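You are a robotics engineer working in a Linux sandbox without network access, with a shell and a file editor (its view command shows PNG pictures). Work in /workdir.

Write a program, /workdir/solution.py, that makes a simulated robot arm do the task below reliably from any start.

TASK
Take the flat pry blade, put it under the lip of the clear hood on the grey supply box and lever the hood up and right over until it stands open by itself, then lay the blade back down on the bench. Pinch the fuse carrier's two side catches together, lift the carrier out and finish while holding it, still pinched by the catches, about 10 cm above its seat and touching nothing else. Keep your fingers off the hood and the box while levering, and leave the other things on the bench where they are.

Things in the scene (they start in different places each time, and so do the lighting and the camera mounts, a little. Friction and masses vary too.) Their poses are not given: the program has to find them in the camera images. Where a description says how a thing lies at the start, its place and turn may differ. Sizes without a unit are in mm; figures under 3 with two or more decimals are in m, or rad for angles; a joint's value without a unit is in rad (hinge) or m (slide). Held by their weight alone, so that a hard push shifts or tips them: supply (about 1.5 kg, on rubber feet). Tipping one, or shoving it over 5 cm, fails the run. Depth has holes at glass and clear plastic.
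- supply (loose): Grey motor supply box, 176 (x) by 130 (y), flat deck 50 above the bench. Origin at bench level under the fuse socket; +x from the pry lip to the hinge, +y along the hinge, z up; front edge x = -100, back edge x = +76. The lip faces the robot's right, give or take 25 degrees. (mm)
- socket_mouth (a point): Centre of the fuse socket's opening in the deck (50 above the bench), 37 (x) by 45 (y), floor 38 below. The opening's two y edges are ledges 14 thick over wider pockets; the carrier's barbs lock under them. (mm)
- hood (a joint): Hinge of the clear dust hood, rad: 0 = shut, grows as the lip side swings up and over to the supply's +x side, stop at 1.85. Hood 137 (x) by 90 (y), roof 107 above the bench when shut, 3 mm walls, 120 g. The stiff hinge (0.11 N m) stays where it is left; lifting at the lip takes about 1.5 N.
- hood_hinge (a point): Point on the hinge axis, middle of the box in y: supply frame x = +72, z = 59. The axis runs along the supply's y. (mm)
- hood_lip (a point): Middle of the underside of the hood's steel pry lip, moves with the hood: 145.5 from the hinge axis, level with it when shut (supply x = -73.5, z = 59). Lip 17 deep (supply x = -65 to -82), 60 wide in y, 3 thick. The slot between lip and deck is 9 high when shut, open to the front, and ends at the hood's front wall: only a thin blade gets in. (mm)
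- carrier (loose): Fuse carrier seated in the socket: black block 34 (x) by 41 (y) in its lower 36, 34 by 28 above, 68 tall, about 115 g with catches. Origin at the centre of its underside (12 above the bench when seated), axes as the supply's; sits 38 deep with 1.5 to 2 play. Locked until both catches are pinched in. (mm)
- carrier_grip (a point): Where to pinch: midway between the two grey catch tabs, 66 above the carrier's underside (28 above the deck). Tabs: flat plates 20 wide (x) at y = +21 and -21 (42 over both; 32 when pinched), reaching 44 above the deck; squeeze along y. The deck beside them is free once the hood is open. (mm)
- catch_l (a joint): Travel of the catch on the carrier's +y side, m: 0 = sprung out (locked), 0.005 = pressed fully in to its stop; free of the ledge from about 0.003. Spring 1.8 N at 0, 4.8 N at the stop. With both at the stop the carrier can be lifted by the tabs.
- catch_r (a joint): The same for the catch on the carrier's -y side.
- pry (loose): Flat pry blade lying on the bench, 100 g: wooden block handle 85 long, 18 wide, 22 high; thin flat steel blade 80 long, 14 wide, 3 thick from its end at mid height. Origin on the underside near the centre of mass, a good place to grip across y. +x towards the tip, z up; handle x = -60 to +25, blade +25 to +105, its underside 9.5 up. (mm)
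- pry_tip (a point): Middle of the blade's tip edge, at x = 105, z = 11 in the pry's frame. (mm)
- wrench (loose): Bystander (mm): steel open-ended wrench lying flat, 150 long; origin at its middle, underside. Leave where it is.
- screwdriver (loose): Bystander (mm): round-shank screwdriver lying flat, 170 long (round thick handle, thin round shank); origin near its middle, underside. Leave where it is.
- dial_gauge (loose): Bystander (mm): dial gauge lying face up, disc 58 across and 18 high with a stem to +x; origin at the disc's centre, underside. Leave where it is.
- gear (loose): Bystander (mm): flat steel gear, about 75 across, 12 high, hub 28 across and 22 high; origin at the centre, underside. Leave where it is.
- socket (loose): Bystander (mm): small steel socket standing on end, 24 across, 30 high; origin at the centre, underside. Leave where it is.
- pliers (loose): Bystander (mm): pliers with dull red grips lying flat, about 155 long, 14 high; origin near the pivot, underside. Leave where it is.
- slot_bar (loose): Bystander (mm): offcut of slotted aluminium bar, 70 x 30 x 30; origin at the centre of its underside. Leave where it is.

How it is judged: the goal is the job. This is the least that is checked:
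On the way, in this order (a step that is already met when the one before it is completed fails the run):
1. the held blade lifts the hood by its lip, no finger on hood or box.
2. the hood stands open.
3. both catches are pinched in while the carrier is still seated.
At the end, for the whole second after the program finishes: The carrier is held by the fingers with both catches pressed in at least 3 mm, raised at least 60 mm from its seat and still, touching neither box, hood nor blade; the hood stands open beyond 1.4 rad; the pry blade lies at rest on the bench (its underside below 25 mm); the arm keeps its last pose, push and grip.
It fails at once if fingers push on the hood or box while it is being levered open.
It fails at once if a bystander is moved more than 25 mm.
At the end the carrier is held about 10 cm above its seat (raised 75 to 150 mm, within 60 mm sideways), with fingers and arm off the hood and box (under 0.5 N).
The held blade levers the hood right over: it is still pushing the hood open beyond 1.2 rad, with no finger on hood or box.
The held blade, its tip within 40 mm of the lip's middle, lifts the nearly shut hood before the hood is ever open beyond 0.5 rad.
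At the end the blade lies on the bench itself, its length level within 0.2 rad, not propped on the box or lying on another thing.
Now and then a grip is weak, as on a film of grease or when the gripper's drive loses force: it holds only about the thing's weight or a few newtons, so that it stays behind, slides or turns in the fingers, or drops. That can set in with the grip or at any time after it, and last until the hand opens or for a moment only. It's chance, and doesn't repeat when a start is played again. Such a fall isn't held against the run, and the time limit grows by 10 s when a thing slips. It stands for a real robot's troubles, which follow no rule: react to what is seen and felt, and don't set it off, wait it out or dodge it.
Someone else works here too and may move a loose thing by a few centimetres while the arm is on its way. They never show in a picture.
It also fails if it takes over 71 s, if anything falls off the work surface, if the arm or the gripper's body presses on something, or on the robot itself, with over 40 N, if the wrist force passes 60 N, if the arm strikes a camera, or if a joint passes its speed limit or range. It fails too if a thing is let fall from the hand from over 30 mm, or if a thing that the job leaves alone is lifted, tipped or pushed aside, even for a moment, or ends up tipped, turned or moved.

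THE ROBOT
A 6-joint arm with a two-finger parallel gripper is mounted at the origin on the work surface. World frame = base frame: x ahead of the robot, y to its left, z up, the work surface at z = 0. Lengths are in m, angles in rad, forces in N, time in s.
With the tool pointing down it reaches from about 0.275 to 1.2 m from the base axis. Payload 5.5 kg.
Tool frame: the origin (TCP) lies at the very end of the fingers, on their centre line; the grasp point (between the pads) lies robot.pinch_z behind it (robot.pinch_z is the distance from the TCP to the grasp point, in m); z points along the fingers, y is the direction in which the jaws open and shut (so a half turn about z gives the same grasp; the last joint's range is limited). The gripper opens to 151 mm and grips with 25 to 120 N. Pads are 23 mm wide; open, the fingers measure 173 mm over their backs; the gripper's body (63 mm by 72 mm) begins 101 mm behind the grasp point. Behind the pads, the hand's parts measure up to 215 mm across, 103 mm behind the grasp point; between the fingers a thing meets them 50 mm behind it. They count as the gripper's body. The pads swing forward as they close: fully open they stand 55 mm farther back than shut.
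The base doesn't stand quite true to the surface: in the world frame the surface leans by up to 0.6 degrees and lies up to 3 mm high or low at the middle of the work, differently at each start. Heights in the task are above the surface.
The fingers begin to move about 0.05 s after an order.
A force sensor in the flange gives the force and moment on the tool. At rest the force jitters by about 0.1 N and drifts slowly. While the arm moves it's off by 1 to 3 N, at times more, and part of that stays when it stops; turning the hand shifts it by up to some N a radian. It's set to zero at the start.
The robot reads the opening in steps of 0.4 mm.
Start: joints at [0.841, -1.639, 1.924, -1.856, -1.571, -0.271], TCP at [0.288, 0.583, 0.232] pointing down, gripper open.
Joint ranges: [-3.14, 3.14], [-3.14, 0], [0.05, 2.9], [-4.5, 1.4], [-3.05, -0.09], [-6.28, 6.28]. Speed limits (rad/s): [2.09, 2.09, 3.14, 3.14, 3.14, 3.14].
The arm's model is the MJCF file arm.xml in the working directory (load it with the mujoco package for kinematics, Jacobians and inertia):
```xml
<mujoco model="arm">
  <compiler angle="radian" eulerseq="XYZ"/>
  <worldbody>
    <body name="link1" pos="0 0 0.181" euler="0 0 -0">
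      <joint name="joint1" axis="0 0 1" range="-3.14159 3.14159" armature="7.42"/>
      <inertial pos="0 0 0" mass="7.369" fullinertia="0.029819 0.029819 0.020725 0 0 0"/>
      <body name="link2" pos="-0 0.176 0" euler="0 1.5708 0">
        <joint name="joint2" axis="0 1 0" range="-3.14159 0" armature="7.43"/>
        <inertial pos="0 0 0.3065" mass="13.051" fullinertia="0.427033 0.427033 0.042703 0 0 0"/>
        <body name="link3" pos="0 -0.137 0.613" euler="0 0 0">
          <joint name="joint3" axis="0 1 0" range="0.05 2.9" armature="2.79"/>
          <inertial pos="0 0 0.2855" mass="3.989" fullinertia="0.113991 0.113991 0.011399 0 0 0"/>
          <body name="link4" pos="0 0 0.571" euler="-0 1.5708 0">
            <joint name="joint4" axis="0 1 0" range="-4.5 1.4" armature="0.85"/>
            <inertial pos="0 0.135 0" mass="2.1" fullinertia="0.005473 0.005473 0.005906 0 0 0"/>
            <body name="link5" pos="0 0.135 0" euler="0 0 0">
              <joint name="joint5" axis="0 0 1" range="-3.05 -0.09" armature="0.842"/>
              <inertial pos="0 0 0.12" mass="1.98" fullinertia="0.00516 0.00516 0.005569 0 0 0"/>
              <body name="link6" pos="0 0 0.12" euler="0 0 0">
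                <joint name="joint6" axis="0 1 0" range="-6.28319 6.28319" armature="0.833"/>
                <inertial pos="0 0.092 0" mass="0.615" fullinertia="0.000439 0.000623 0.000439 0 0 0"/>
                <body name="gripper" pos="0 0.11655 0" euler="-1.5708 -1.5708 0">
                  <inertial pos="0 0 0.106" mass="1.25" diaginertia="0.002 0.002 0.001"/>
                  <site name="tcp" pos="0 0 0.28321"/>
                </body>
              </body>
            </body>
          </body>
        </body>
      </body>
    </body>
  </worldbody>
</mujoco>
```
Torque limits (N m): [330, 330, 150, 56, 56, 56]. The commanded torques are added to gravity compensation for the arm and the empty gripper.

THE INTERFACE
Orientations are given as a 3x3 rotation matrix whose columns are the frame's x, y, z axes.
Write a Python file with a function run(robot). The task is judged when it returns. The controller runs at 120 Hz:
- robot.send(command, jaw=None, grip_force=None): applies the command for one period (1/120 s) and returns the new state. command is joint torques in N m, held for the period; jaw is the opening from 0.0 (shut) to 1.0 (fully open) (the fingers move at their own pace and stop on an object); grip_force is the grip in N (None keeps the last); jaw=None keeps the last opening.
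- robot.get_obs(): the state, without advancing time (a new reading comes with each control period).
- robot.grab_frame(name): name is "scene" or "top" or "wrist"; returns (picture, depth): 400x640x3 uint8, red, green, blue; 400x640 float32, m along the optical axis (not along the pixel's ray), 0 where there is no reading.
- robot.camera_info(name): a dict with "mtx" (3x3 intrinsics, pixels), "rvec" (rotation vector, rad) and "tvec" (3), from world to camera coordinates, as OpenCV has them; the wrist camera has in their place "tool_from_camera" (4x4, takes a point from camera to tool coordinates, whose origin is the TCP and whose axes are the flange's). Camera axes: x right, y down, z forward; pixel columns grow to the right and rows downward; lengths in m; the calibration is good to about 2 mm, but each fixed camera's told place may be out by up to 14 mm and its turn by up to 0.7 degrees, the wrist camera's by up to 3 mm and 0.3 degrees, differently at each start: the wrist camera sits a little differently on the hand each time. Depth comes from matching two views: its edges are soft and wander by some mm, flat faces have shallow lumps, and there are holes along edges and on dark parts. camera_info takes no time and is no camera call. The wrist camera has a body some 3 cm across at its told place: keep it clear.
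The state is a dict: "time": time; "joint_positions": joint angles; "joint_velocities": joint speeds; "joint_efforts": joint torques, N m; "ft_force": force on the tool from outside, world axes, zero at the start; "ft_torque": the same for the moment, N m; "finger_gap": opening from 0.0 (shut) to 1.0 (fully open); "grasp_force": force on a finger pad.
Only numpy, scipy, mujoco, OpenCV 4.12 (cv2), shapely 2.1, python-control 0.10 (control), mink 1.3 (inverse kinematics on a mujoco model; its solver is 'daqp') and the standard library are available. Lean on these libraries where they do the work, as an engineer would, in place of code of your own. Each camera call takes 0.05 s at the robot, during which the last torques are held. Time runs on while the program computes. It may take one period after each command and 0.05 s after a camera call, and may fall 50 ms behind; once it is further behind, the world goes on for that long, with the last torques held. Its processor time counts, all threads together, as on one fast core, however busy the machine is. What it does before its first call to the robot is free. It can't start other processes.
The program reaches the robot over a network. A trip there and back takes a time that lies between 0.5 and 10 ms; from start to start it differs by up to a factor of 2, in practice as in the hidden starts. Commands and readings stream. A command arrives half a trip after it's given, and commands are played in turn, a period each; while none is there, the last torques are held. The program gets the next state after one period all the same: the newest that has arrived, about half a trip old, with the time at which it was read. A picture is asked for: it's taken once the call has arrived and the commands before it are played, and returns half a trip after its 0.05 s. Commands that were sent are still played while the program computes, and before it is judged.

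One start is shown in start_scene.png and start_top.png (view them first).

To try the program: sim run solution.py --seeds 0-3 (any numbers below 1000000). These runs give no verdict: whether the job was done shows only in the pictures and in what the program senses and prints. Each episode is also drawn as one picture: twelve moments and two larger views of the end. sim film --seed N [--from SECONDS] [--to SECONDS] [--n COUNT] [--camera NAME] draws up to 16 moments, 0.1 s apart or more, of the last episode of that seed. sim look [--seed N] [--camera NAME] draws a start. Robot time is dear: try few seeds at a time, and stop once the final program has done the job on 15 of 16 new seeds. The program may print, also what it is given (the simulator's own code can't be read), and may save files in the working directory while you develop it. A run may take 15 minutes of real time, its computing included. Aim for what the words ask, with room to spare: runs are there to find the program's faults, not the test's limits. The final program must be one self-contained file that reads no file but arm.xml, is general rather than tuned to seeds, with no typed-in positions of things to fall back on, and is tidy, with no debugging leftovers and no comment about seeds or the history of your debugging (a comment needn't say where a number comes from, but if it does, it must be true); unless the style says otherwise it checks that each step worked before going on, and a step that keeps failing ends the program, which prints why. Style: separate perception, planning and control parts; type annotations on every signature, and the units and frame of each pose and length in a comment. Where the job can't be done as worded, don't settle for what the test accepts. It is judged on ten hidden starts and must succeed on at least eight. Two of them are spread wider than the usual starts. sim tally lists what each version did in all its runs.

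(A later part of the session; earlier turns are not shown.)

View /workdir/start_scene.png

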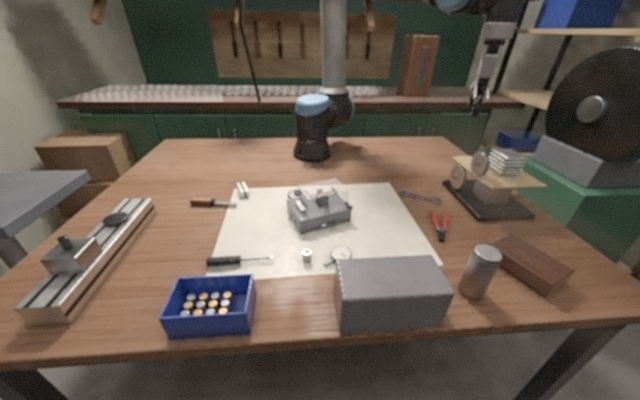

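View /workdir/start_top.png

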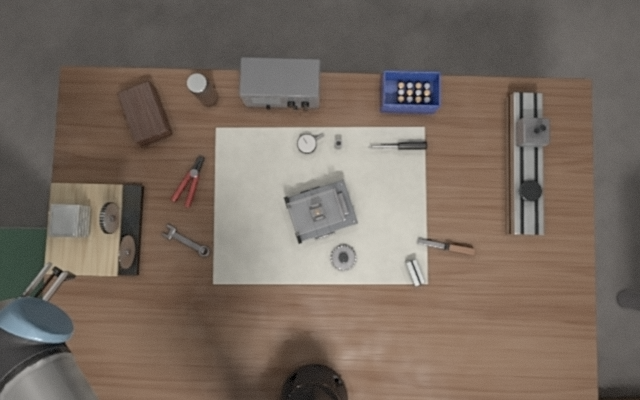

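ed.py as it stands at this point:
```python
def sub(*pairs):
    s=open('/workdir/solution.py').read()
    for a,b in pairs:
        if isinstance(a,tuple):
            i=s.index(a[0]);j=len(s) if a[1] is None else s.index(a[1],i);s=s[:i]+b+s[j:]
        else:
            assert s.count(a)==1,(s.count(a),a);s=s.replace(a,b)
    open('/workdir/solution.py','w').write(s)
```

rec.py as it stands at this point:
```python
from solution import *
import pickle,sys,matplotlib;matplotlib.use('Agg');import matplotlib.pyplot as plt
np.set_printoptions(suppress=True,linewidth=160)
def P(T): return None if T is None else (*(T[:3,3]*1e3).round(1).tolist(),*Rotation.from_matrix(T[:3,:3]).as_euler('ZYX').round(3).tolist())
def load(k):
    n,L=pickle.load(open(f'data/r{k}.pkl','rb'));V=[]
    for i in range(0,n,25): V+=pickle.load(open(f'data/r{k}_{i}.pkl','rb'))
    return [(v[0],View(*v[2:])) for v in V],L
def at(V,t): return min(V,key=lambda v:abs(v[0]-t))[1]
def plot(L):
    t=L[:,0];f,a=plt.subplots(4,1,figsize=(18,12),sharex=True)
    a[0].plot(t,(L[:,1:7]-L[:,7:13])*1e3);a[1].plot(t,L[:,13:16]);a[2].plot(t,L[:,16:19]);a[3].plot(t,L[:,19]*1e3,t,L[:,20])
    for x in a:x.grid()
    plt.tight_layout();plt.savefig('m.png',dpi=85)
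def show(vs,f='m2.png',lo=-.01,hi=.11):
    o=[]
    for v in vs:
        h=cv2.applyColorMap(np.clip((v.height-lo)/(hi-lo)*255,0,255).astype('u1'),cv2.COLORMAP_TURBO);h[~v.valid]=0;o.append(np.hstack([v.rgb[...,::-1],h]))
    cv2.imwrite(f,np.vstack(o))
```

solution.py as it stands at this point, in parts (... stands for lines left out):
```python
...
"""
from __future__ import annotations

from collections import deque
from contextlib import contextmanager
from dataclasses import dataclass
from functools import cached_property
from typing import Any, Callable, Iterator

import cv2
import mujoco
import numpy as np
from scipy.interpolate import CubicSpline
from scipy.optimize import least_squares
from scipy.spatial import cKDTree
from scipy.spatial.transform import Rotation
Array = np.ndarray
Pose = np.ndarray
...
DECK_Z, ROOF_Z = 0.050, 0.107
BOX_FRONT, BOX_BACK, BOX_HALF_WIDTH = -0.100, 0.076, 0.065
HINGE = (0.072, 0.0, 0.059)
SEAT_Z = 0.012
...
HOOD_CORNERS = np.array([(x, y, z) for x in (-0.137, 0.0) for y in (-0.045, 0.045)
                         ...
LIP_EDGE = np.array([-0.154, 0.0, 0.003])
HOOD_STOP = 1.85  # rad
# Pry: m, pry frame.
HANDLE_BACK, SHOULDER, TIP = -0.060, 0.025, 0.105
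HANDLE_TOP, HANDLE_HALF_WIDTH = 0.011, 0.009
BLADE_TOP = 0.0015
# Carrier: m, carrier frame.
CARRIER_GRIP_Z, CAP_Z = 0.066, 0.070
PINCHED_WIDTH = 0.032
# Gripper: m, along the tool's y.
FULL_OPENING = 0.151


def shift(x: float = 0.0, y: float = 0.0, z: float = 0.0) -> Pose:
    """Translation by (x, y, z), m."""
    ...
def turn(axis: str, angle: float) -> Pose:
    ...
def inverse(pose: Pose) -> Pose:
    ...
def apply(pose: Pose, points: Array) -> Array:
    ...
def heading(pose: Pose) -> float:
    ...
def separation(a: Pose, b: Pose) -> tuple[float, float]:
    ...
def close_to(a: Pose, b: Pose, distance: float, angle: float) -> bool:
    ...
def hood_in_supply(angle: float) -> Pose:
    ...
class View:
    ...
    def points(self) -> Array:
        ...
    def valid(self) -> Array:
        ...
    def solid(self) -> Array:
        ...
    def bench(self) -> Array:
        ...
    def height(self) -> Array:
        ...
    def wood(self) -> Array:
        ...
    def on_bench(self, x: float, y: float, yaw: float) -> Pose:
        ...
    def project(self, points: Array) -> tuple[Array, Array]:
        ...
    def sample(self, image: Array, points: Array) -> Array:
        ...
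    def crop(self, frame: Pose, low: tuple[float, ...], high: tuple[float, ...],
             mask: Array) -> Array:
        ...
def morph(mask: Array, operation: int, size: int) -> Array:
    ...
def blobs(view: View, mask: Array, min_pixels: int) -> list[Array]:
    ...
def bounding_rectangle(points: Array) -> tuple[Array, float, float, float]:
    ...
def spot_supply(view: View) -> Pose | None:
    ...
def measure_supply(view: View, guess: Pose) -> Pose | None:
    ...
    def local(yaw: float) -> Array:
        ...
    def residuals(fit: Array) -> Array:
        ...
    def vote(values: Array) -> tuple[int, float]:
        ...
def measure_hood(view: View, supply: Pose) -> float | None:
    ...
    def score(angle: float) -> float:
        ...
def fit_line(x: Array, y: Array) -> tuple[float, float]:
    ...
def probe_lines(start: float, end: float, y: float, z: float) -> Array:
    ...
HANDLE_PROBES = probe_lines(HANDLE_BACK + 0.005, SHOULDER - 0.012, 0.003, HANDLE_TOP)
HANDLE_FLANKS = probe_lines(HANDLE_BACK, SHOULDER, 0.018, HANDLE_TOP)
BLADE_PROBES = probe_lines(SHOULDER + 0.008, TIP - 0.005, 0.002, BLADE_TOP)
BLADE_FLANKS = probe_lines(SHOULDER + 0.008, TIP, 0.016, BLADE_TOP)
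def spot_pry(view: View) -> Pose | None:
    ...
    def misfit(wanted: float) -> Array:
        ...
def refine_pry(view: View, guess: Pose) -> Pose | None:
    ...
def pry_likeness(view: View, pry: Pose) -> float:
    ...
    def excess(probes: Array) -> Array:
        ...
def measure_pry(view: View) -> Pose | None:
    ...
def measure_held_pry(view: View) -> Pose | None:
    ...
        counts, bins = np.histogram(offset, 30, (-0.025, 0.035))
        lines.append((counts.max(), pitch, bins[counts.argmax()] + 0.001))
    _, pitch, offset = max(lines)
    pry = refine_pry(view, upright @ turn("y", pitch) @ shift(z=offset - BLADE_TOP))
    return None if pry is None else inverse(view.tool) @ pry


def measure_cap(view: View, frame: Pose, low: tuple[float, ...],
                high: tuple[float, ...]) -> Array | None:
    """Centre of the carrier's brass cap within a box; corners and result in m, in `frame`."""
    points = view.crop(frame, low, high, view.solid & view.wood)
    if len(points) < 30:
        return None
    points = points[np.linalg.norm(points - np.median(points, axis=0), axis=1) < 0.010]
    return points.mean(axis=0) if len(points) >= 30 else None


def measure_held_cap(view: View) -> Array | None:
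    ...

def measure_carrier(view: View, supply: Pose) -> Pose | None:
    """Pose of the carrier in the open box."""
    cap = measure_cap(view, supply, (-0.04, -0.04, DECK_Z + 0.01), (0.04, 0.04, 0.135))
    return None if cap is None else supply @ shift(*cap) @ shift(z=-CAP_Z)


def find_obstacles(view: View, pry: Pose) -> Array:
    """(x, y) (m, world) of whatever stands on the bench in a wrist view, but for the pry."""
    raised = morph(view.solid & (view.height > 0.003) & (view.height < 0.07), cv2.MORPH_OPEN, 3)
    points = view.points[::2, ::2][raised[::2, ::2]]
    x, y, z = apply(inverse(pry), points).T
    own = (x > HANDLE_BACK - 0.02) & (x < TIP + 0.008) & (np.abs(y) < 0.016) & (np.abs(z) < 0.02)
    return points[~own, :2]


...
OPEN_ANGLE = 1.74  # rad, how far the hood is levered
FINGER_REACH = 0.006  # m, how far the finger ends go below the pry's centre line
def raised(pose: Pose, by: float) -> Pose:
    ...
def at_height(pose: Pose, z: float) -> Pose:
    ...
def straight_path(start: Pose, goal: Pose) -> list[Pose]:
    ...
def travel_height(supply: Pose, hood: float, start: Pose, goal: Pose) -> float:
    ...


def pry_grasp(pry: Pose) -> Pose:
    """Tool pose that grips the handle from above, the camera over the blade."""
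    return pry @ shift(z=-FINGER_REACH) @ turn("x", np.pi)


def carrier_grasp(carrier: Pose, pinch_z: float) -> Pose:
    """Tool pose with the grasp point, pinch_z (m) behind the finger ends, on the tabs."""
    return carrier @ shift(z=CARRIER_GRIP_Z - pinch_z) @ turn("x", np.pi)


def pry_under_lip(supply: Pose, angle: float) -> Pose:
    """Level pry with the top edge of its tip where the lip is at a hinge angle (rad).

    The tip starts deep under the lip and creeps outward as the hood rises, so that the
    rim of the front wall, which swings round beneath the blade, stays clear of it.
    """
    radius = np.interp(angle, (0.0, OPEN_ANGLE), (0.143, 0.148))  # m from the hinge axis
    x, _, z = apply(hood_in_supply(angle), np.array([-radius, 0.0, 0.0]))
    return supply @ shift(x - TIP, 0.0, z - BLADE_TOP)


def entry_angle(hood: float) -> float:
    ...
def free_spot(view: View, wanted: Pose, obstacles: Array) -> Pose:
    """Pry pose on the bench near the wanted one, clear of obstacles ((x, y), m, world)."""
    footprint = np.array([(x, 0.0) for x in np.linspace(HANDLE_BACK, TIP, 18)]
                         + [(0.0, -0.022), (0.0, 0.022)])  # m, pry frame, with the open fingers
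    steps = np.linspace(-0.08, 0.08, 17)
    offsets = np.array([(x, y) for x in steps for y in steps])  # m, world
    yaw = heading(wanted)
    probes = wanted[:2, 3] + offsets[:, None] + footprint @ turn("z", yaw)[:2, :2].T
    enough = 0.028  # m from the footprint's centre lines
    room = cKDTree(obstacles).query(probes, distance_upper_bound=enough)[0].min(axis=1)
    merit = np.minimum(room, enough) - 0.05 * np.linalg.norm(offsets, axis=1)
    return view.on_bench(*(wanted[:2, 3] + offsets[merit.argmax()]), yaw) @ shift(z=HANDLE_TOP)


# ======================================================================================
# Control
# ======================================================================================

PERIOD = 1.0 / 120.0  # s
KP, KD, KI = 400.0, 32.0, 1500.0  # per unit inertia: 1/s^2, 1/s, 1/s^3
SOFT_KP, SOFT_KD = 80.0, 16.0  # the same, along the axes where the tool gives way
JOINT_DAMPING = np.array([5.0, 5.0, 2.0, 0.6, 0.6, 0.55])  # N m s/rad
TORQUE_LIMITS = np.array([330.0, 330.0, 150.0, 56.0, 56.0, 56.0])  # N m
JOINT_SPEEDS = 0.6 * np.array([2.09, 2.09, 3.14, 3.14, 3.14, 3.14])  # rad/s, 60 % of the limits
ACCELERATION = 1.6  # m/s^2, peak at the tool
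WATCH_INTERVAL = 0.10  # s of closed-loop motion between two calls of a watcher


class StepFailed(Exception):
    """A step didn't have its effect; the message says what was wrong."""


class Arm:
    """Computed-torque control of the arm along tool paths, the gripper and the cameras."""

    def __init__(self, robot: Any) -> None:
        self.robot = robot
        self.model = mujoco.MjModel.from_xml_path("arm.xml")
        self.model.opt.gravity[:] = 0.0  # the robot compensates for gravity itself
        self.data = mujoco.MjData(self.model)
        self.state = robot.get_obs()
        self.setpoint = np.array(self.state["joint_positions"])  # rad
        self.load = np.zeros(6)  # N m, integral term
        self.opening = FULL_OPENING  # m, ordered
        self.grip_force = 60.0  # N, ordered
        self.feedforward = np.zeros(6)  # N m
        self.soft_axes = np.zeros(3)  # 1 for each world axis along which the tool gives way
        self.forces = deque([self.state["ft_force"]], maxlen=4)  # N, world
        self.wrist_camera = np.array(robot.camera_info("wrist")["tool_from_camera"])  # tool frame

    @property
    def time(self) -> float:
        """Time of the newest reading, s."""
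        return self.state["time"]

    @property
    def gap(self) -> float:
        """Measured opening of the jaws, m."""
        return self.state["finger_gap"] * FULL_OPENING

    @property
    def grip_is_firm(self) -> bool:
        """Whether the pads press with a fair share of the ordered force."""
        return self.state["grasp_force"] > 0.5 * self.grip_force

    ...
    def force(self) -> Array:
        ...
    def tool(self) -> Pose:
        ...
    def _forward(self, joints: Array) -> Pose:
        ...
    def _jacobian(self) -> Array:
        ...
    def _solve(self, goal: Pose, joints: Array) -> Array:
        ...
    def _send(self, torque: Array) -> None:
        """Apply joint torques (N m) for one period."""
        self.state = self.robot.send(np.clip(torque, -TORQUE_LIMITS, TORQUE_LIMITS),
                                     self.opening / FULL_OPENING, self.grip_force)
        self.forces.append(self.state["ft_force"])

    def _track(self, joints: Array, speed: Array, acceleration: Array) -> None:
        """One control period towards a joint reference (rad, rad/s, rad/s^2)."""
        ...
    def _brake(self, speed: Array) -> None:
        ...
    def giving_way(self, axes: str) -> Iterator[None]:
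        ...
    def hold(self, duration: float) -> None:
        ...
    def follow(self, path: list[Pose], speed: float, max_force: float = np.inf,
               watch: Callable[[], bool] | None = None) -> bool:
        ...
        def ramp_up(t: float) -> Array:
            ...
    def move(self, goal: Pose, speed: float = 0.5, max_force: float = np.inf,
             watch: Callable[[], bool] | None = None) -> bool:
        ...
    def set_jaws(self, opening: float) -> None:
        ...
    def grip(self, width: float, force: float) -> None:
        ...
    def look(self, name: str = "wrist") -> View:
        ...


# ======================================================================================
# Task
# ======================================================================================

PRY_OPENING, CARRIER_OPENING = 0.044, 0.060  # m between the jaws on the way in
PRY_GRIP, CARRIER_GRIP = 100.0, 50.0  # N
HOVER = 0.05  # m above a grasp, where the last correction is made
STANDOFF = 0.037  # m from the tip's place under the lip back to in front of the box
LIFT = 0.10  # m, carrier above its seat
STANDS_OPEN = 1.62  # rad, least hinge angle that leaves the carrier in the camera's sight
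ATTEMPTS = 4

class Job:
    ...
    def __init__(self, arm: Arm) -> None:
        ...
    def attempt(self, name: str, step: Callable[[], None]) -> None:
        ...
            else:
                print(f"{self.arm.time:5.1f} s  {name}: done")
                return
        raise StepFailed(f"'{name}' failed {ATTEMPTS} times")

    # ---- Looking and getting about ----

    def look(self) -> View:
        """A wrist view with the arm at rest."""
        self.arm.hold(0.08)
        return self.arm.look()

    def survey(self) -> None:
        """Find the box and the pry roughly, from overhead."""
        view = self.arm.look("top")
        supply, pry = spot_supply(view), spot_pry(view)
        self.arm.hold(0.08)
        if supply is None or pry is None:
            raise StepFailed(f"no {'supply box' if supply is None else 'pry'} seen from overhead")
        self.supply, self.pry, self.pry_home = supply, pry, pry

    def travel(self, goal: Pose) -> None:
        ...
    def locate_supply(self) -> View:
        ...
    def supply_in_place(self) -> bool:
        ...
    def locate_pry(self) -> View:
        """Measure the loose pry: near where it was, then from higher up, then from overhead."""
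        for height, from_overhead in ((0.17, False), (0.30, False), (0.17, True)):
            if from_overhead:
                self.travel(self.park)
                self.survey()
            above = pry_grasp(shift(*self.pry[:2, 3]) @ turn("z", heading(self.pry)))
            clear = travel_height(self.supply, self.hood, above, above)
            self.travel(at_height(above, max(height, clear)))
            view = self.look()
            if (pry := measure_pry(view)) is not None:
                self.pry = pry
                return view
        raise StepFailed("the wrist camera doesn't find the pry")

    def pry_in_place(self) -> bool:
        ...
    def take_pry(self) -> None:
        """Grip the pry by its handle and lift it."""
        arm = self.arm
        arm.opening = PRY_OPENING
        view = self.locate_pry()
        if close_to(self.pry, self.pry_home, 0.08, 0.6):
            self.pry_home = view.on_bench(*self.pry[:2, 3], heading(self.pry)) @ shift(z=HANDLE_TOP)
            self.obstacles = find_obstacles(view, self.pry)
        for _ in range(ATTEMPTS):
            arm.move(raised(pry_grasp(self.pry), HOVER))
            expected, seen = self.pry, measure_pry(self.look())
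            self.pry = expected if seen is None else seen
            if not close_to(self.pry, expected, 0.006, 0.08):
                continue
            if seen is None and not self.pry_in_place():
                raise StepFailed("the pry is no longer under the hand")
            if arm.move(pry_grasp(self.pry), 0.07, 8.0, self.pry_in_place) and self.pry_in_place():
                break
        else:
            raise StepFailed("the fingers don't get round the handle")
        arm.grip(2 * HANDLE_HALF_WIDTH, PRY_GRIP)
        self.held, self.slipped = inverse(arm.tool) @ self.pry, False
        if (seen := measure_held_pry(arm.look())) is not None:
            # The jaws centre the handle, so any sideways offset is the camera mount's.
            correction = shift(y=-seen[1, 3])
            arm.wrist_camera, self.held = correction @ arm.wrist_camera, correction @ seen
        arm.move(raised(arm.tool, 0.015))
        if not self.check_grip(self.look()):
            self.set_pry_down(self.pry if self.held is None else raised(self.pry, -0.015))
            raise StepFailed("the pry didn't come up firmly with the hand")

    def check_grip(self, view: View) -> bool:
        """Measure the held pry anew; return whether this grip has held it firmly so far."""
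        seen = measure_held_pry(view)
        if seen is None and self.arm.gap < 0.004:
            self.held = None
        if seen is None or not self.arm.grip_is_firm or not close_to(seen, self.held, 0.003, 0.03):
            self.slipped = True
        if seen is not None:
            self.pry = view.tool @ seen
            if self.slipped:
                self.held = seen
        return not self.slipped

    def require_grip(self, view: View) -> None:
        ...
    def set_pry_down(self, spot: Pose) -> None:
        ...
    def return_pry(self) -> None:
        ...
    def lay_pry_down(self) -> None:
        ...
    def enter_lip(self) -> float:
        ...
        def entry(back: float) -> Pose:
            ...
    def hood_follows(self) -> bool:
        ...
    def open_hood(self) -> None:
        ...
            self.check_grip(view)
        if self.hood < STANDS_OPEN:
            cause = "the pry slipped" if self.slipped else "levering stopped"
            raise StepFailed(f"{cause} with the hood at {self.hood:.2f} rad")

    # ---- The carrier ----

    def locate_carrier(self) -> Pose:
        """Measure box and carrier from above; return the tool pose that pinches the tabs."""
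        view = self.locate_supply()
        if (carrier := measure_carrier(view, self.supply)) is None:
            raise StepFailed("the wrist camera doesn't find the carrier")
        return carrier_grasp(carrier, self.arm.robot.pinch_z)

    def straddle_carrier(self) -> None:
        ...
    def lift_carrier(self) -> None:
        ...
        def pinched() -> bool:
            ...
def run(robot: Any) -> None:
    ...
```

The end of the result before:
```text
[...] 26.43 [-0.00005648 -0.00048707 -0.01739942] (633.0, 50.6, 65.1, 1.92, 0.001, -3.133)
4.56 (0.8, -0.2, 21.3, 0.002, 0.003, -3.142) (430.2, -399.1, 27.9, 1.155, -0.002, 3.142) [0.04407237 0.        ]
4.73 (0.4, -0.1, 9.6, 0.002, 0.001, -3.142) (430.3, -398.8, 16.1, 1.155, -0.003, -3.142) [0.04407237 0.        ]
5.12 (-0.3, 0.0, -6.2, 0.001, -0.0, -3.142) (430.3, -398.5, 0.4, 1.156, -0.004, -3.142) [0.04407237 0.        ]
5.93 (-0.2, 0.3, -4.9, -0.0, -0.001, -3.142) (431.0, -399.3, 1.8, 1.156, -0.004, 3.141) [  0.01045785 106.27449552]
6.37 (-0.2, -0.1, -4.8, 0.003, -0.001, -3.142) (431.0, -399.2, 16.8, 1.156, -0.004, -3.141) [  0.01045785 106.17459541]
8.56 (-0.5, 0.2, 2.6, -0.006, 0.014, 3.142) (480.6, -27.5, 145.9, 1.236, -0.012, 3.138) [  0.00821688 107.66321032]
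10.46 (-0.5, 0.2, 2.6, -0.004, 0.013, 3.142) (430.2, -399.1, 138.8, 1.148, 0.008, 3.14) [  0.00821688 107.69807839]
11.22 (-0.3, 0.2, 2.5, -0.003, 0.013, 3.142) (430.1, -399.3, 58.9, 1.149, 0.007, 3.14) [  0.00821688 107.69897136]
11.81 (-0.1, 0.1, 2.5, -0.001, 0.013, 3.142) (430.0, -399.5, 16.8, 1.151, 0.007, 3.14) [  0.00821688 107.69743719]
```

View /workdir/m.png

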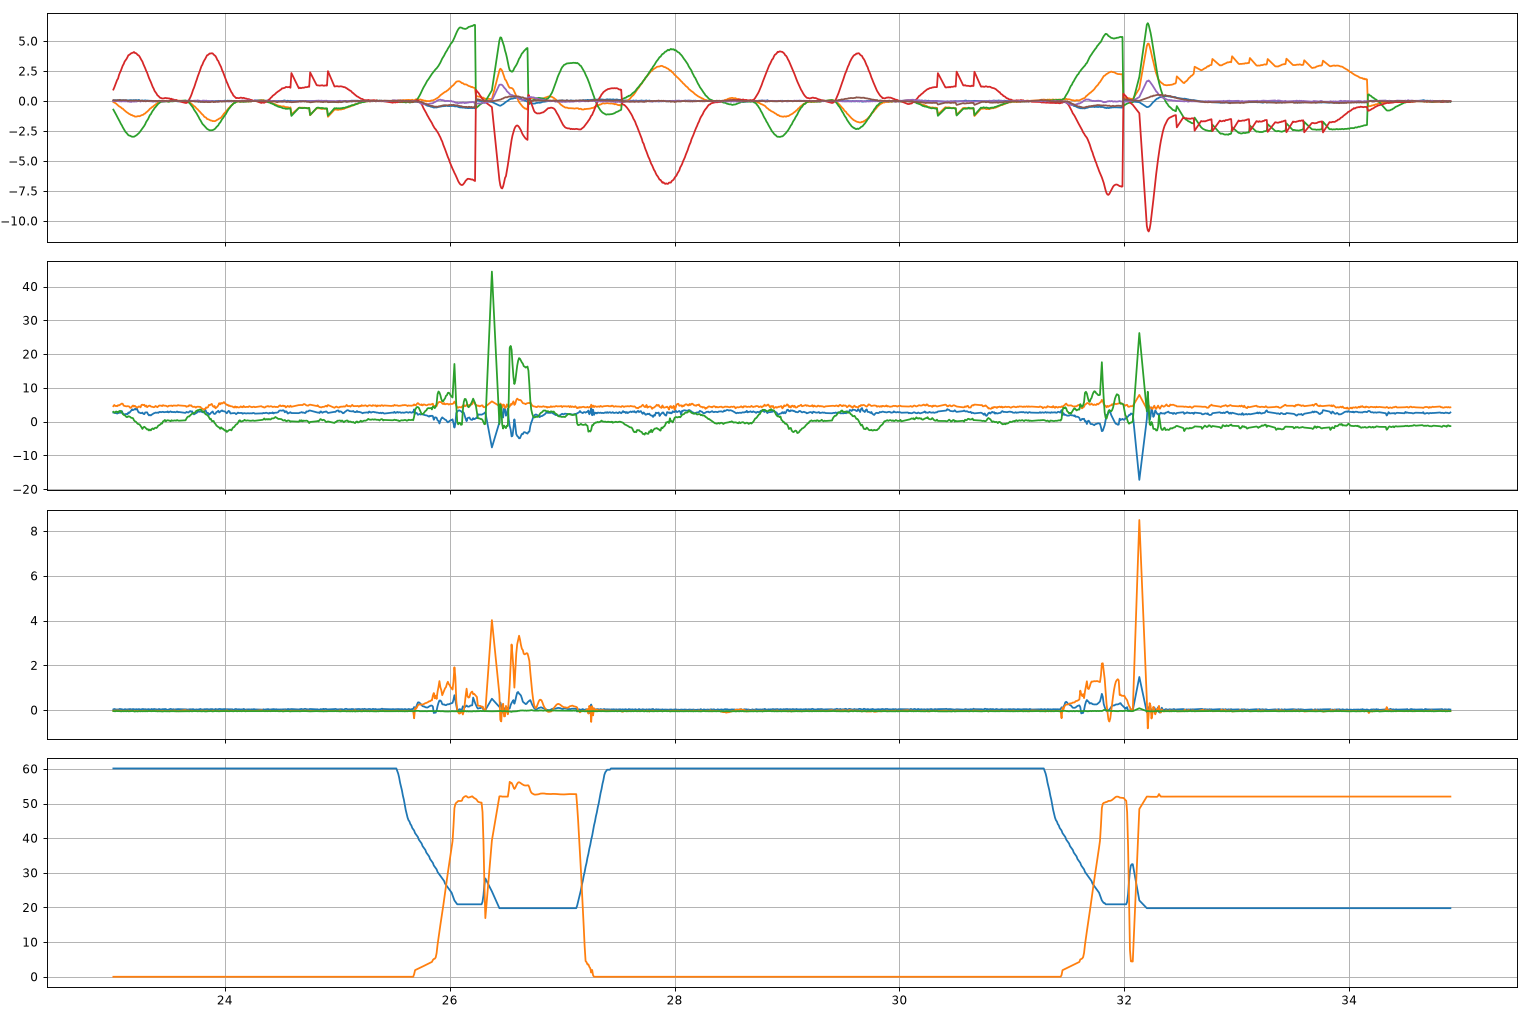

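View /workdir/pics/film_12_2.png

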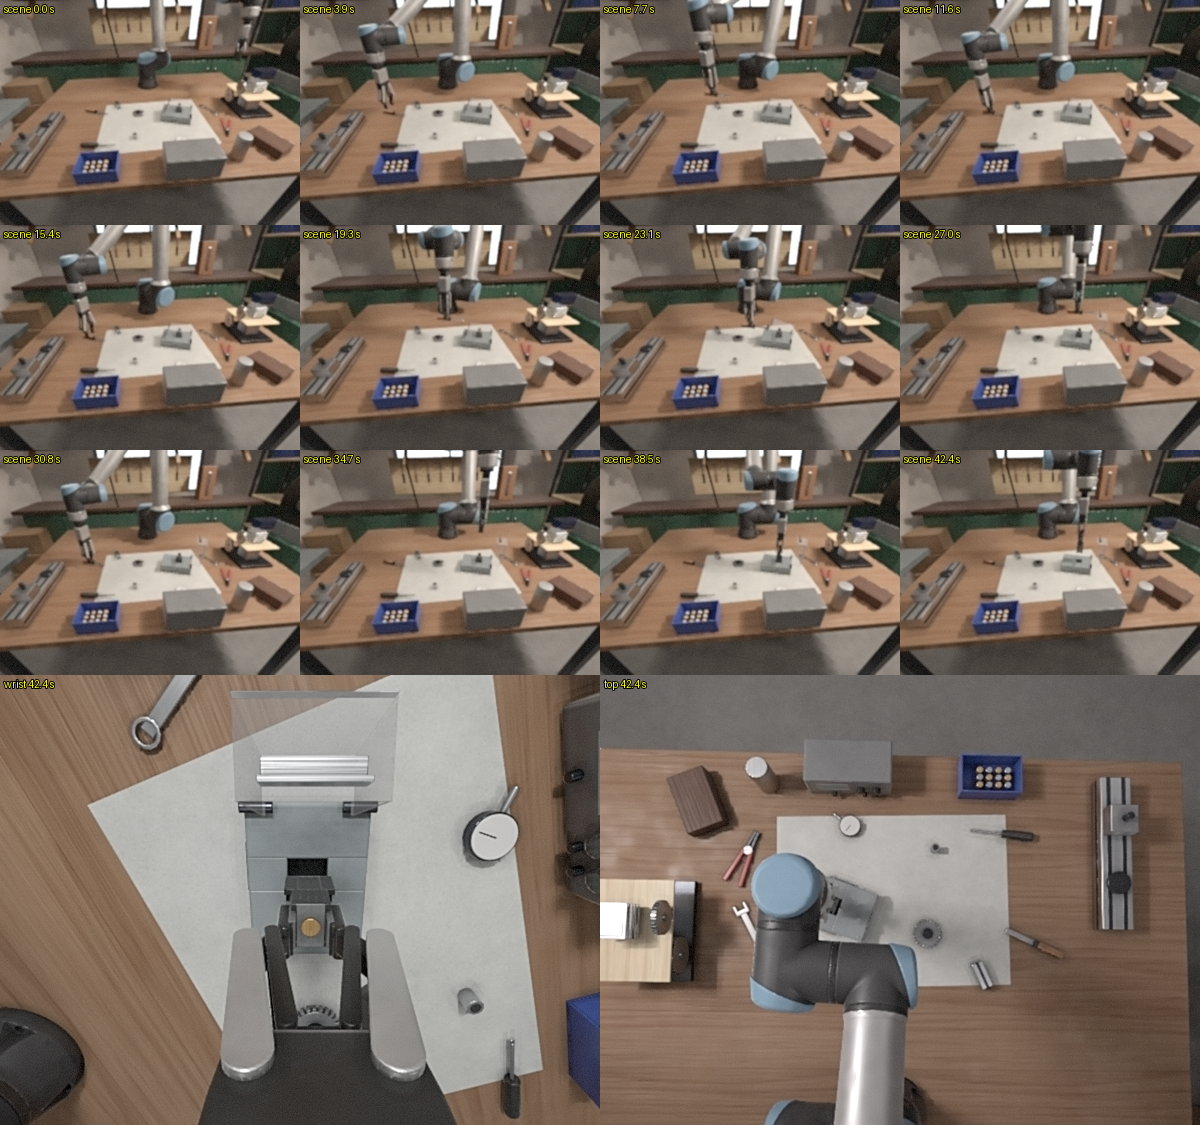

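```bash
cd /workdir; cat > t3.py <<'E'
from rec import *
rows=[]
for k in map(int,sys.argv[1:]):
    n,L=pickle.load(open(f'data/r{k}.pkl','rb'));t=L[:,0];last=-9
    for i in np.nonzero((L[1:,20]>10)&(L[:-1,20]<=10))[0]:
        if t[i]-last>2: rows.append((k,L[(t>t[i]-.4)&(t<t[i]+1.3)]));last=t[i]
f,a=plt.subplots((len(rows)+1)//2,2,figsize=(18,14));a=a.ravel()
for x,(k,L) in zip(a,rows):
    x.plot(L[:,0],np.c_[L[:,19]*1e3,L[:,20],L[:,13:16]],'.-',ms=3);x.set_title(k);x.grid()
plt.tight_layout();plt.savefig('m.png',dpi=85)
E
python t3.py 1 2 3; python -c "
from rec import *
V,L=load(2);o=[cv2.resize(at(V,t).rgb[150:330,240:420,::-1],None,fx=3,fy=3,interpolation=2) for t in(25.48,26.43,34.7)];cv2.imwrite('m2.png',(255*(np.hstack(o)/255)**.6).astype('u1'))"
```

View /workdir/m.png

View /workdir/m2.png

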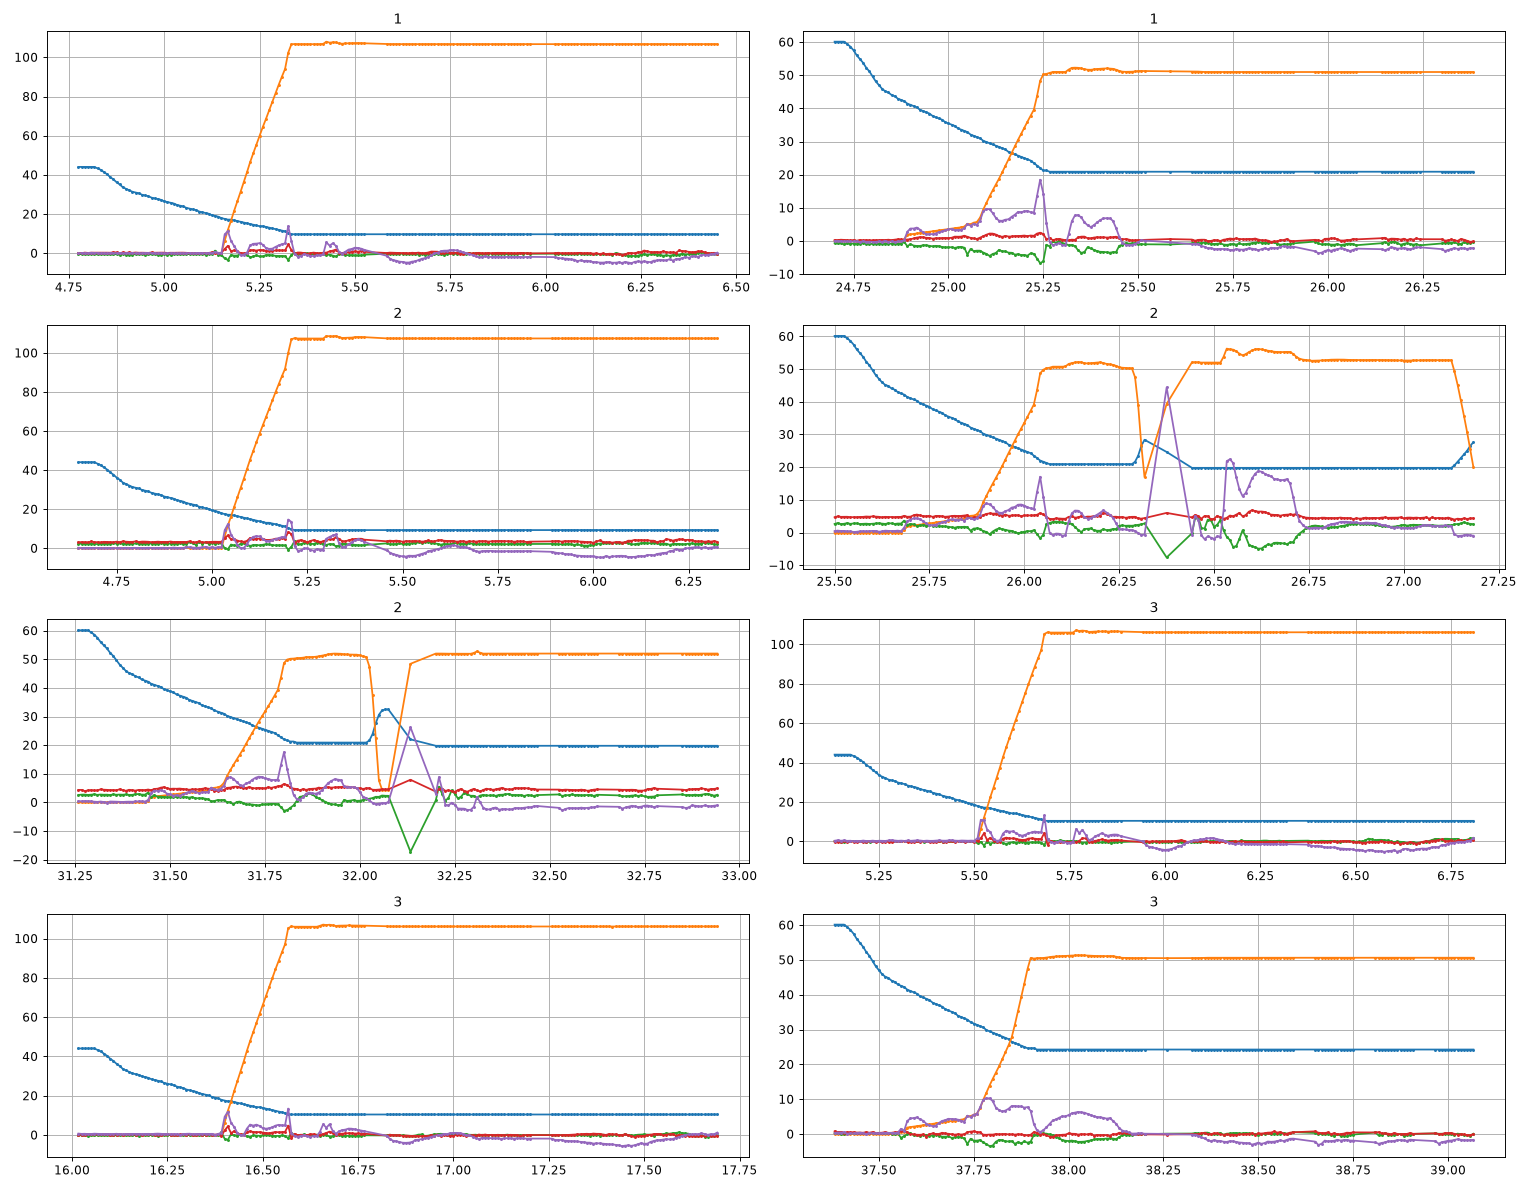

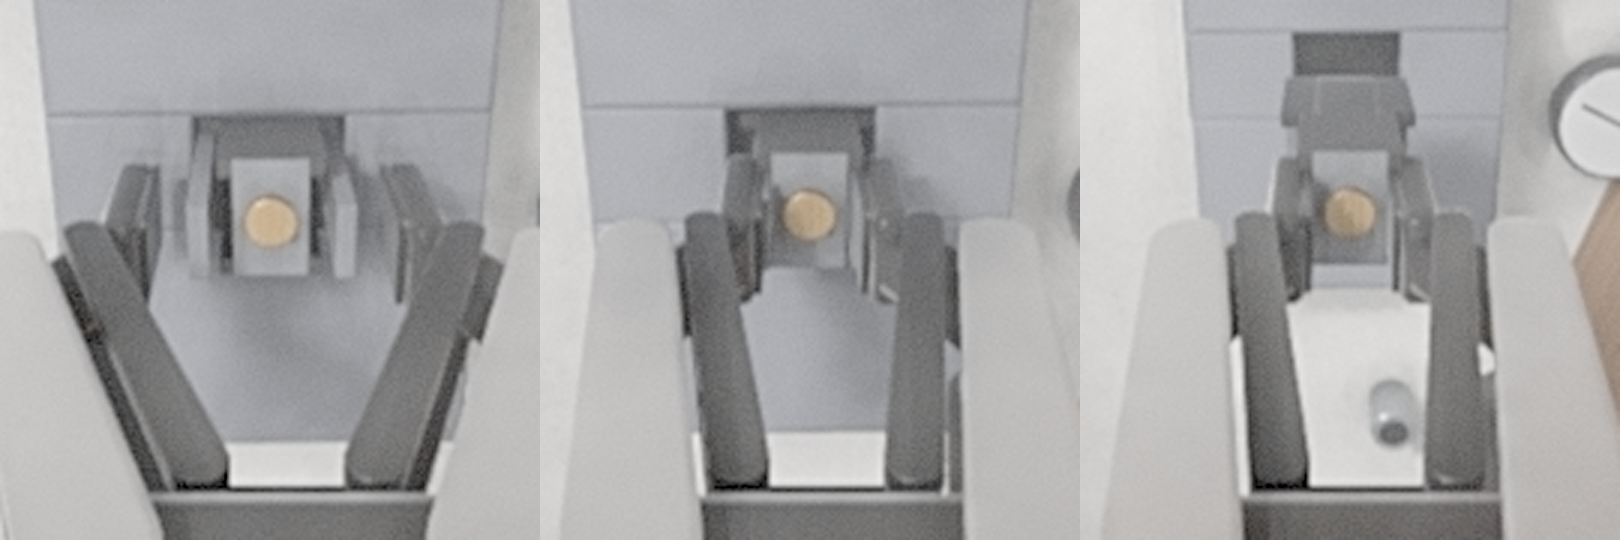

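```bash
cd /workdir; python - <<'E'
from ed import sub
sub(
('CARRIER_GRIP_Z, CAP_Z = 0.066, 0.070\n','''CARRIER_GRIP_Z = 0.066
CARRIER_MIDDLE = np.array([0.0, 0.0, 0.040])
CARRIER_BOXES = np.array([  # centre and half size, mirrored in y
    [(0.0, 0.0, 0.018), (0.017, 0.0205, 0.018)],  # lower block
    [(0.0, 0.0, 0.052), (0.017, 0.014, 0.016)],  # upper block
    [(0.0, 0.0, 0.066), (0.006, 0.006, 0.0045)],  # fuse cap
    [(0.0, 0.0185, 0.059), (0.010, 0.0025, 0.023)],  # tab
])
'''),
(('def measure_cap(','def find_obstacles('),'''def carrier_distance(points: Array) -> Array:
    """Signed distance (m) of points (m, carrier frame) from the carrier's surface."""
    folded = np.column_stack([points[:, 0], np.abs(points[:, 1]), points[:, 2]])
    beyond = np.abs(folded[:, None] - CARRIER_BOXES[:, 0]) - CARRIER_BOXES[:, 1]
    return (np.linalg.norm(np.maximum(beyond, 0.0), axis=2)
            + np.minimum(beyond.max(axis=2), 0.0)).min(axis=1)


def fit_carrier(points: Array, guess: Pose, free: list[int]) -> tuple[float, Pose]:
    """Share of the points (m) that the fitted carrier explains, and its pose in their frame.

    `free` picks what may change, out of three shifts and three turns in the carrier's axes.
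    """
    points = points[::len(points) // 200 + 1]

    def pose(values: Array) -> Pose:
        motion = np.zeros(6)
        motion[free] = values
        change = shift(*motion[:3])
        change[:3, :3] = cv2.Rodrigues(motion[3:] / 0.03)[0]  # turns as arcs at a 0.03 m radius
        return guess @ shift(z=CARRIER_GRIP_Z) @ change @ shift(z=-CARRIER_GRIP_Z)

    def residuals(values: Array) -> Array:
        return carrier_distance(apply(inverse(pose(values)), points))

    fit = least_squares(residuals, np.zeros(len(free)), loss="soft_l1", f_scale=0.0007,
                        x_scale=0.005, ftol=1e-3, max_nfev=20)
    return float(np.mean(np.abs(fit.fun) < 0.0015)), pose(fit.x)


def measure_held_carrier(view: View, guess: Pose) -> Pose | None:
    """Pose of the carrier from its profile between the fingers; both poses in the tool frame."""
    points = view.crop(view.tool @ guess, (-0.03, -0.007, 0.043), (0.03, 0.007, 0.085), view.solid)
    if len(points) < 100:
        return None
    share, carrier = fit_carrier(apply(guess, points), guess, [0, 2, 4])
    return carrier if share > 0.6 else None


def measure_carrier(view: View, supply: Pose) -> Pose | None:
    """Pose of the carrier in the open box: seated, or fallen back askew or onto the deck."""
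    below_fingers = float((inverse(supply) @ view.tool)[2, 3]) - 0.008  # m, supply frame
    points = view.crop(supply, (BOX_FRONT - 0.02, -0.085, DECK_Z + 0.006), (0.055, 0.085, below_fingers),
                       morph(view.solid, cv2.MORPH_OPEN, 3))
    if len(points) < 200:
        return None
    share, carrier = fit_carrier(points, shift(z=SEAT_Z), [0, 1, 2])
    if share > 0.8 and close_to(carrier, shift(z=SEAT_Z), 0.004, 0.1):
        return supply @ carrier
    centre, _, _, yaw = bounding_rectangle(points)
    top = np.percentile(points[:, 2], 70)
    standing = [shift(*centre, top - 0.028) @ turn("z", spin) for spin in (0.0, -0.8, 0.8, 1.6)]
    lying = [shift(*centre, top - 0.017) @ turn("z", spin) @ turn("y", np.pi / 2) @ turn("z", roll)
             for spin in (yaw, yaw + np.pi) for roll in (0.0, np.pi / 2)]
    guesses = [carrier] + [pose @ shift(*-CARRIER_MIDDLE) for pose in standing + lying]
    share, carrier = max((fit_carrier(points, guess, list(range(6))) for guess in guesses),
                         key=itemgetter(0))
    return supply @ carrier if share > 0.7 else None


'''),
('from typing','from operator import itemgetter\nfrom typing'),
(('def carrier_grasp','def pry_under_lip'),'''def carrier_grasp(carrier: Pose, supply: Pose, pinch_z: float) -> Pose:
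    """The most upright tool pose that has the pads flat on the tabs, camera on the hinge side.

    A standing carrier is taken at the grasp point, pinch_z (m) behind the finger ends,
    a fallen one nearer to them, so that they stay off the deck.
    """
    across = carrier[:3, 1] * (-1.0 if carrier[:3, 1] @ supply[:3, 1] > 0 else 1.0)
    down = across * (across @ supply[:3, 2]) - supply[:3, 2]
    down /= np.linalg.norm(down)
    reach = np.interp(abs(down @ carrier[:3, 2]), (0.8, 0.98), (0.008, pinch_z))  # m
    grasp = shift(*(apply(carrier, np.array([0.0, 0.0, CARRIER_GRIP_Z])) + reach * down))
    grasp[:3, :3] = np.column_stack([np.cross(across, down), across, down])
    return grasp


'''),
('''        self.forces.append(self.state["ft_force"])
''','''        self.forces.append(self.state["ft_force"])
        if self.holds_something:
            self.joints_when_holding = np.array(self.state["joint_positions"])
'''),
('''        self.load = np.zeros(6)''','''        self.joints_when_holding = self.setpoint  # rad, when a thing was last in the jaws
        self.load = np.zeros(6)'''),
('''    @property
    def grip_is_firm''','''    @property
    def holds_something(self) -> bool:
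        """Whether a thing keeps the jaws from shutting."""
        return self.opening == 0.0 and self.gap > 0.003

    @property
    def tool_when_holding(self) -> Pose:
        """Tool pose at the last moment that a thing was in the jaws."""
        return self._forward(self.joints_when_holding)

    @property
    def grip_is_firm'''),
('100.0, 50.0  # N','100.0, 35.0  # N'),
('''                self.survey()
''','''                if (pry := spot_pry(self.look("top"))) is None:
                    break
                self.pry = pry
                self.arm.hold(0.1)
'''),
(('    def look(self) -> View','    def survey'),'''    def look(self, camera: str = "wrist") -> View:
        """A view with the arm at rest."""
        self.arm.hold(0.08)
        return self.arm.look(camera)

'''),
('''        if seen is None and self.arm.gap < 0.004:
            self.held = None
''','''        if not (self.arm.holds_something or self.arm.grip_is_firm):
            self.pry, self.held, seen = self.arm.tool_when_holding @ self.held, None, None
'''),
('''        arm.move(raised(arm.tool, 0.015))
        if not self.check_grip(self.look()):
            self.set_pry_down(self.pry if self.held is None else raised(self.pry, -0.015))
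''','''        resting = arm.tool @ self.held
        arm.move(raised(arm.tool, 0.008))
        if not self.check_grip(self.look()):
            self.set_pry_down(resting)
'''),
(('    def locate_carrier','def run('),'''    def locate_carrier(self) -> tuple[Pose, Pose]:
        """Measure box and carrier from above; return the carrier's pose and the tool's to pinch it."""
        carrier = measure_carrier(self.locate_supply(), self.supply)
        self.arm.hold(0.05)
        if carrier is None:
            raise StepFailed("the wrist camera doesn't find the carrier on the box")
        if abs(carrier[2, 1]) > 0.7:
            raise StepFailed("the carrier lies on a catch, where it can't be pinched")
        return carrier, carrier_grasp(carrier, self.supply, self.arm.robot.pinch_z)

    def straddle_carrier(self) -> Pose:
        """Bring the open fingers down round the catches; return the carrier in the tool frame."""
        arm = self.arm
        arm.opening = CARRIER_OPENING
        for _ in range(ATTEMPTS):
            self.travel(self.supply @ shift(z=0.17) @ turn("x", np.pi))
            _, expected = self.locate_carrier()
            arm.move(expected @ shift(z=-HOVER), 0.3)
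            carrier, grasp = self.locate_carrier()
            if close_to(grasp, expected, 0.005, 0.15) and arm.move(grasp, 0.07, 8.0, self.supply_in_place):
                planned = inverse(grasp) @ carrier
                seen = measure_held_carrier(self.look(), planned)
                if seen is not None and same_hold(seen, planned):
                    return seen
        raise StepFailed("the fingers don't get round the catches")

    def lift_carrier(self) -> None:
        """Pinch the catches and lift the carrier out; put it back if it sticks or slips."""
        arm = self.arm
        held = self.straddle_carrier()  # the carrier in the tool frame
        resting = arm.tool @ held
        arm.grip(PINCHED_WIDTH, CARRIER_GRIP)
        gripped = held = inverse(arm.tool) @ resting
        gripped[1, 3] = 0.0  # the jaws centre it

        def pinched() -> bool:
            """Whether both catches are at their stops and the carrier hasn't moved in the hand."""
            nonlocal held
            if (seen := measure_held_carrier(arm.look(), held)) is None:
                return False
            held = seen
            return arm.grip_is_firm and PINCHED_WIDTH / 2 < arm.gap < PINCHED_WIDTH and same_hold(held, gripped)

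        def stays_pinched() -> bool:
            arm.hold(WATCH_INTERVAL)
            return pinched()

        with arm.giving_way("xyz"):
            arm.move(arm.tool @ shift(z=-0.004))
        offset = (self.supply @ shift(z=SEAT_Z + LIFT))[:3, 3] - (arm.tool @ held)[:3, 3]  # m, world
        goal = shift(*offset) @ arm.tool
        if stays_pinched():
            with arm.giving_way("xy"):
                lifted = arm.move(at_height(arm.tool, goal[2, 3]), 0.06, 12.0, pinched)
            if lifted and not close_to(arm.tool, goal, 0.02, 0.1):
                arm.move(goal, 0.1)
            if lifted and all(stays_pinched() for _ in range(3)):
                return
        with arm.giving_way("xyz"):
            if arm.holds_something:
                arm.move(resting @ inverse(held), 0.1, 10.0)
            arm.set_jaws(CARRIER_OPENING)
        raise StepFailed("the carrier stuck or slipped in the fingers")


'''),
('def pry_under_lip','''def same_hold(a: Pose, b: Pose) -> bool:
    """Whether two carrier poses in the tool frame agree, at the tabs, within measuring noise."""
    tabs = shift(z=CARRIER_GRIP_Z)
    return close_to(a @ tabs, b @ tabs, 0.005, 0.15)


def pry_under_lip'''),
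)
E
cat > t4.py <<'E'
from rec import *
import time
cv2.setNumThreads(1)
for k in (1,2,3):
    V,L=load(k);s=spot_supply(V[0][1]);g=inverse(carrier_grasp(np.eye(4),np.eye(4),.018))
    for t,v in V[-24:]:
        t0=time.time();m=measure_supply(v,s)
        if m is not None:s=m
        z=(inverse(s)@v.tool)[2,3];gap=L[np.searchsorted(L[:,0],t)-1,19]
        if gap>.05 and z>.1:
            t0=time.time();c=measure_carrier(v,s);pts=v.crop(s,(-.12,-.085,.056),(.055,.085,z-.008),morph(v.solid,cv2.MORPH_OPEN,3));print(round(t,1),'free',c is not None and P(inverse(s)@c),round(time.time()-t0,3),len(pts),fit_carrier(pts,shift(z=SEAT_Z),[0,1,2])[0])
        else:
            t0=time.time();c=measure_held_carrier(v,g);print(round(t,1),'held',c is not None and P(c@shift(z=.066)),round(time.time()-t0,3))
E
python t4.py
```

```text
17.8 held False 0.011
18.4 held False 0.01
20.3 held False 0.002
22.9 free (0.7, -0.7, 12.5, 0.0, 0.0, -0.0) 0.011 464 0.967741935483871
23.5 free (0.3, 0.0, 12.5, -0.0, 0.0, 0.0) 0.012 720 0.95
23.9 free (-1.2, 0.0, 12.5, 0.0, 0.0, -0.0) 0.01 665 0.9640718562874252
24.0 held False 0.003
24.2 held (-0.6, 0.0, -1.9, 0.0, 0.009, 3.142) 0.015
24.7 held (-0.1, 0.0, -18.0, 0.0, -0.004, 3.142) 0.008
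25.6 held (-0.3, 0.0, -14.2, 0.0, 0.005, 3.142) 0.011
25.6 held (-0.4, 0.0, -14.3, 0.0, 0.005, 3.142) 0.013
26.0 held (-0.1, 0.0, -14.4, 0.0, -0.015, 3.142) 0.013
26.1 held (-0.2, 0.0, -14.2, 0.0, -0.004, 3.142) 0.01
26.3 held (-0.1, 0.0, -14.3, 0.0, -0.015, 3.142) 0.011
26.4 held (-0.3, 0.0, -14.1, 0.0, -0.001, 3.142) 0.012
26.6 held (-0.0, 0.0, -14.3, 0.0, 0.005, 3.142) 0.011
26.8 held (0.0, 0.0, -14.3, 0.0, -0.015, 3.142) 0.013
27.0 held (0.0, 0.0, -14.3, 0.0, -0.018, 3.142) 0.013
27.1 held (-0.1, 0.0, -14.4, 0.0, -0.004, 3.142) 0.014
27.3 held (-0.1, 0.0, -14.2, 0.0, -0.003, 3.142) 0.012
27.8 held (-0.2, 0.0, -14.3, 0.0, -0.006, 3.142) 0.012
27.9 held (0.1, 0.0, -14.3, 0.0, -0.017, 3.142) 0.012
28.1 held (-0.4, 0.0, -14.2, 0.0, 0.006, 3.142) 0.013
28.2 held (0.1, 0.0, -14.2, 0.0, -0.019, 3.142) 0.011
25.5 held (-0.6, 0.0, -17.7, 0.0, 0.002, 3.142) 0.01
26.4 held (-1.0, 0.0, -14.0, 0.0, 0.008, 3.142) 0.008
26.4 held (-0.7, 0.0, -13.4, 0.0, -0.003, 3.142) 0.006
29.4 free (-0.3, 0.7, 12.0, -0.0, 0.0, -0.0) 0.014 401 0.9328358208955224
30.1 free (-0.5, -0.7, 11.9, 0.0, 0.0, 0.0) 0.017 670 0.9523809523809523
30.4 held False 0.003
30.6 held False 0.004
30.7 held (-0.7, 0.0, -0.9, 0.0, -0.009, 3.142) 0.025
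31.2 held (-0.6, 0.0, -17.7, 0.0, 0.002, 3.142) 0.011
32.1 held (-0.6, 0.0, -14.0, 0.0, -0.009, 3.142) 0.012
32.2 held (-0.1, 0.0, -12.2, 0.0, -0.01, 3.142) 0.007
32.5 held (-0.8, 0.0, -11.7, 0.0, 0.012, 3.142) 0.007
32.7 held (-0.9, 0.0, -11.7, 0.0, -0.002, 3.142) 0.007
32.8 held (-0.7, 0.0, -11.6, 0.0, 0.005, 3.142) 0.008
33.0 held (-0.6, 0.0, -11.6, 0.0, 0.004, 3.142) 0.008
33.2 held (-0.8, 0.0, -11.8, 0.0, -0.001, 3.142) 0.008
33.3 held (-0.8, 0.0, -11.6, 0.0, 0.011, 3.142) 0.007
33.5 held (-0.9, 0.0, -11.7, 0.0, 0.009, 3.142) 0.008
33.7 held (-1.0, 0.0, -11.7, 0.0, -0.008, 3.142) 0.007
33.8 held (-0.8, 0.0, -11.7, 0.0, -0.004, 3.142) 0.008
34.3 held (-0.4, 0.0, -11.6, 0.0, 0.0, 3.142) 0.008
34.5 held (-0.7, 0.0, -11.6, 0.0, -0.01, 3.142) 0.008
34.6 held (-0.8, 0.0, -11.6, 0.0, 0.001, 3.142) 0.008
34.8 held (-0.9, 0.0, -11.6, 0.0, 0.005, 3.142) 0.007
30.0 held False 0.006
30.6 held False 0.009
32.5 held False 0.002
35.5 free (0.2, 0.5, 12.6, -0.0, 0.0, 0.0) 0.009 383 0.9479166666666666
36.2 free (0.7, 0.2, 12.3, -0.0, 0.0, -0.0) 0.008 736 0.9565217391304348
36.5 held False 0.002
36.7 held False 0.002
36.9 held (-0.7, 0.0, -2.4, 0.0, -0.004, 3.142) 0.008
37.4 held (-0.6, 0.0, -18.5, 0.0, -0.003, 3.142) 0.006
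38.2 held (-0.3, 0.0, -15.7, 0.0, -0.014, 3.142) 0.008
38.3 held (-0.4, 0.0, -15.7, 0.0, -0.017, 3.142) 0.008
38.6 held (-0.6, 0.0, -15.5, 0.0, -0.017, 3.142) 0.008
38.8 held (-0.4, 0.0, -15.7, 0.0, -0.022, 3.142) 0.008
39.0 held (-0.7, 0.0, -15.6, 0.0, -0.007, 3.142) 0.007
39.1 held (-0.8, 0.0, -15.7, 0.0, -0.001, 3.142) 0.007
39.3 held (-0.6, 0.0, -15.6, 0.0, -0.009, 3.142) 0.008
39.4 held (-0.7, 0.0, -15.7, 0.0, -0.002, 3.142) 0.009
39.6 held (-0.7, 0.0, -15.5, 0.0, -0.023, 3.142) 0.008
39.8 held (-0.6, 0.0, -15.6, 0.0, -0.008, 3.142) 0.007
39.9 held (-0.9, 0.0, -15.5, 0.0, 0.002, 3.142) 0.007
40.4 held (-0.2, 0.0, -15.6, 0.0, -0.024, 3.142) 0.008
40.6 held (-0.5, 0.0, -15.5, 0.0, -0.012, 3.142) 0.008
40.8 held (-0.9, 0.0, -15.6, 0.0, 0.007, 3.142) 0.008
40.9 held (-0.7, 0.0, -15.6, 0.0, -0.007, 3.142) 0.007
```

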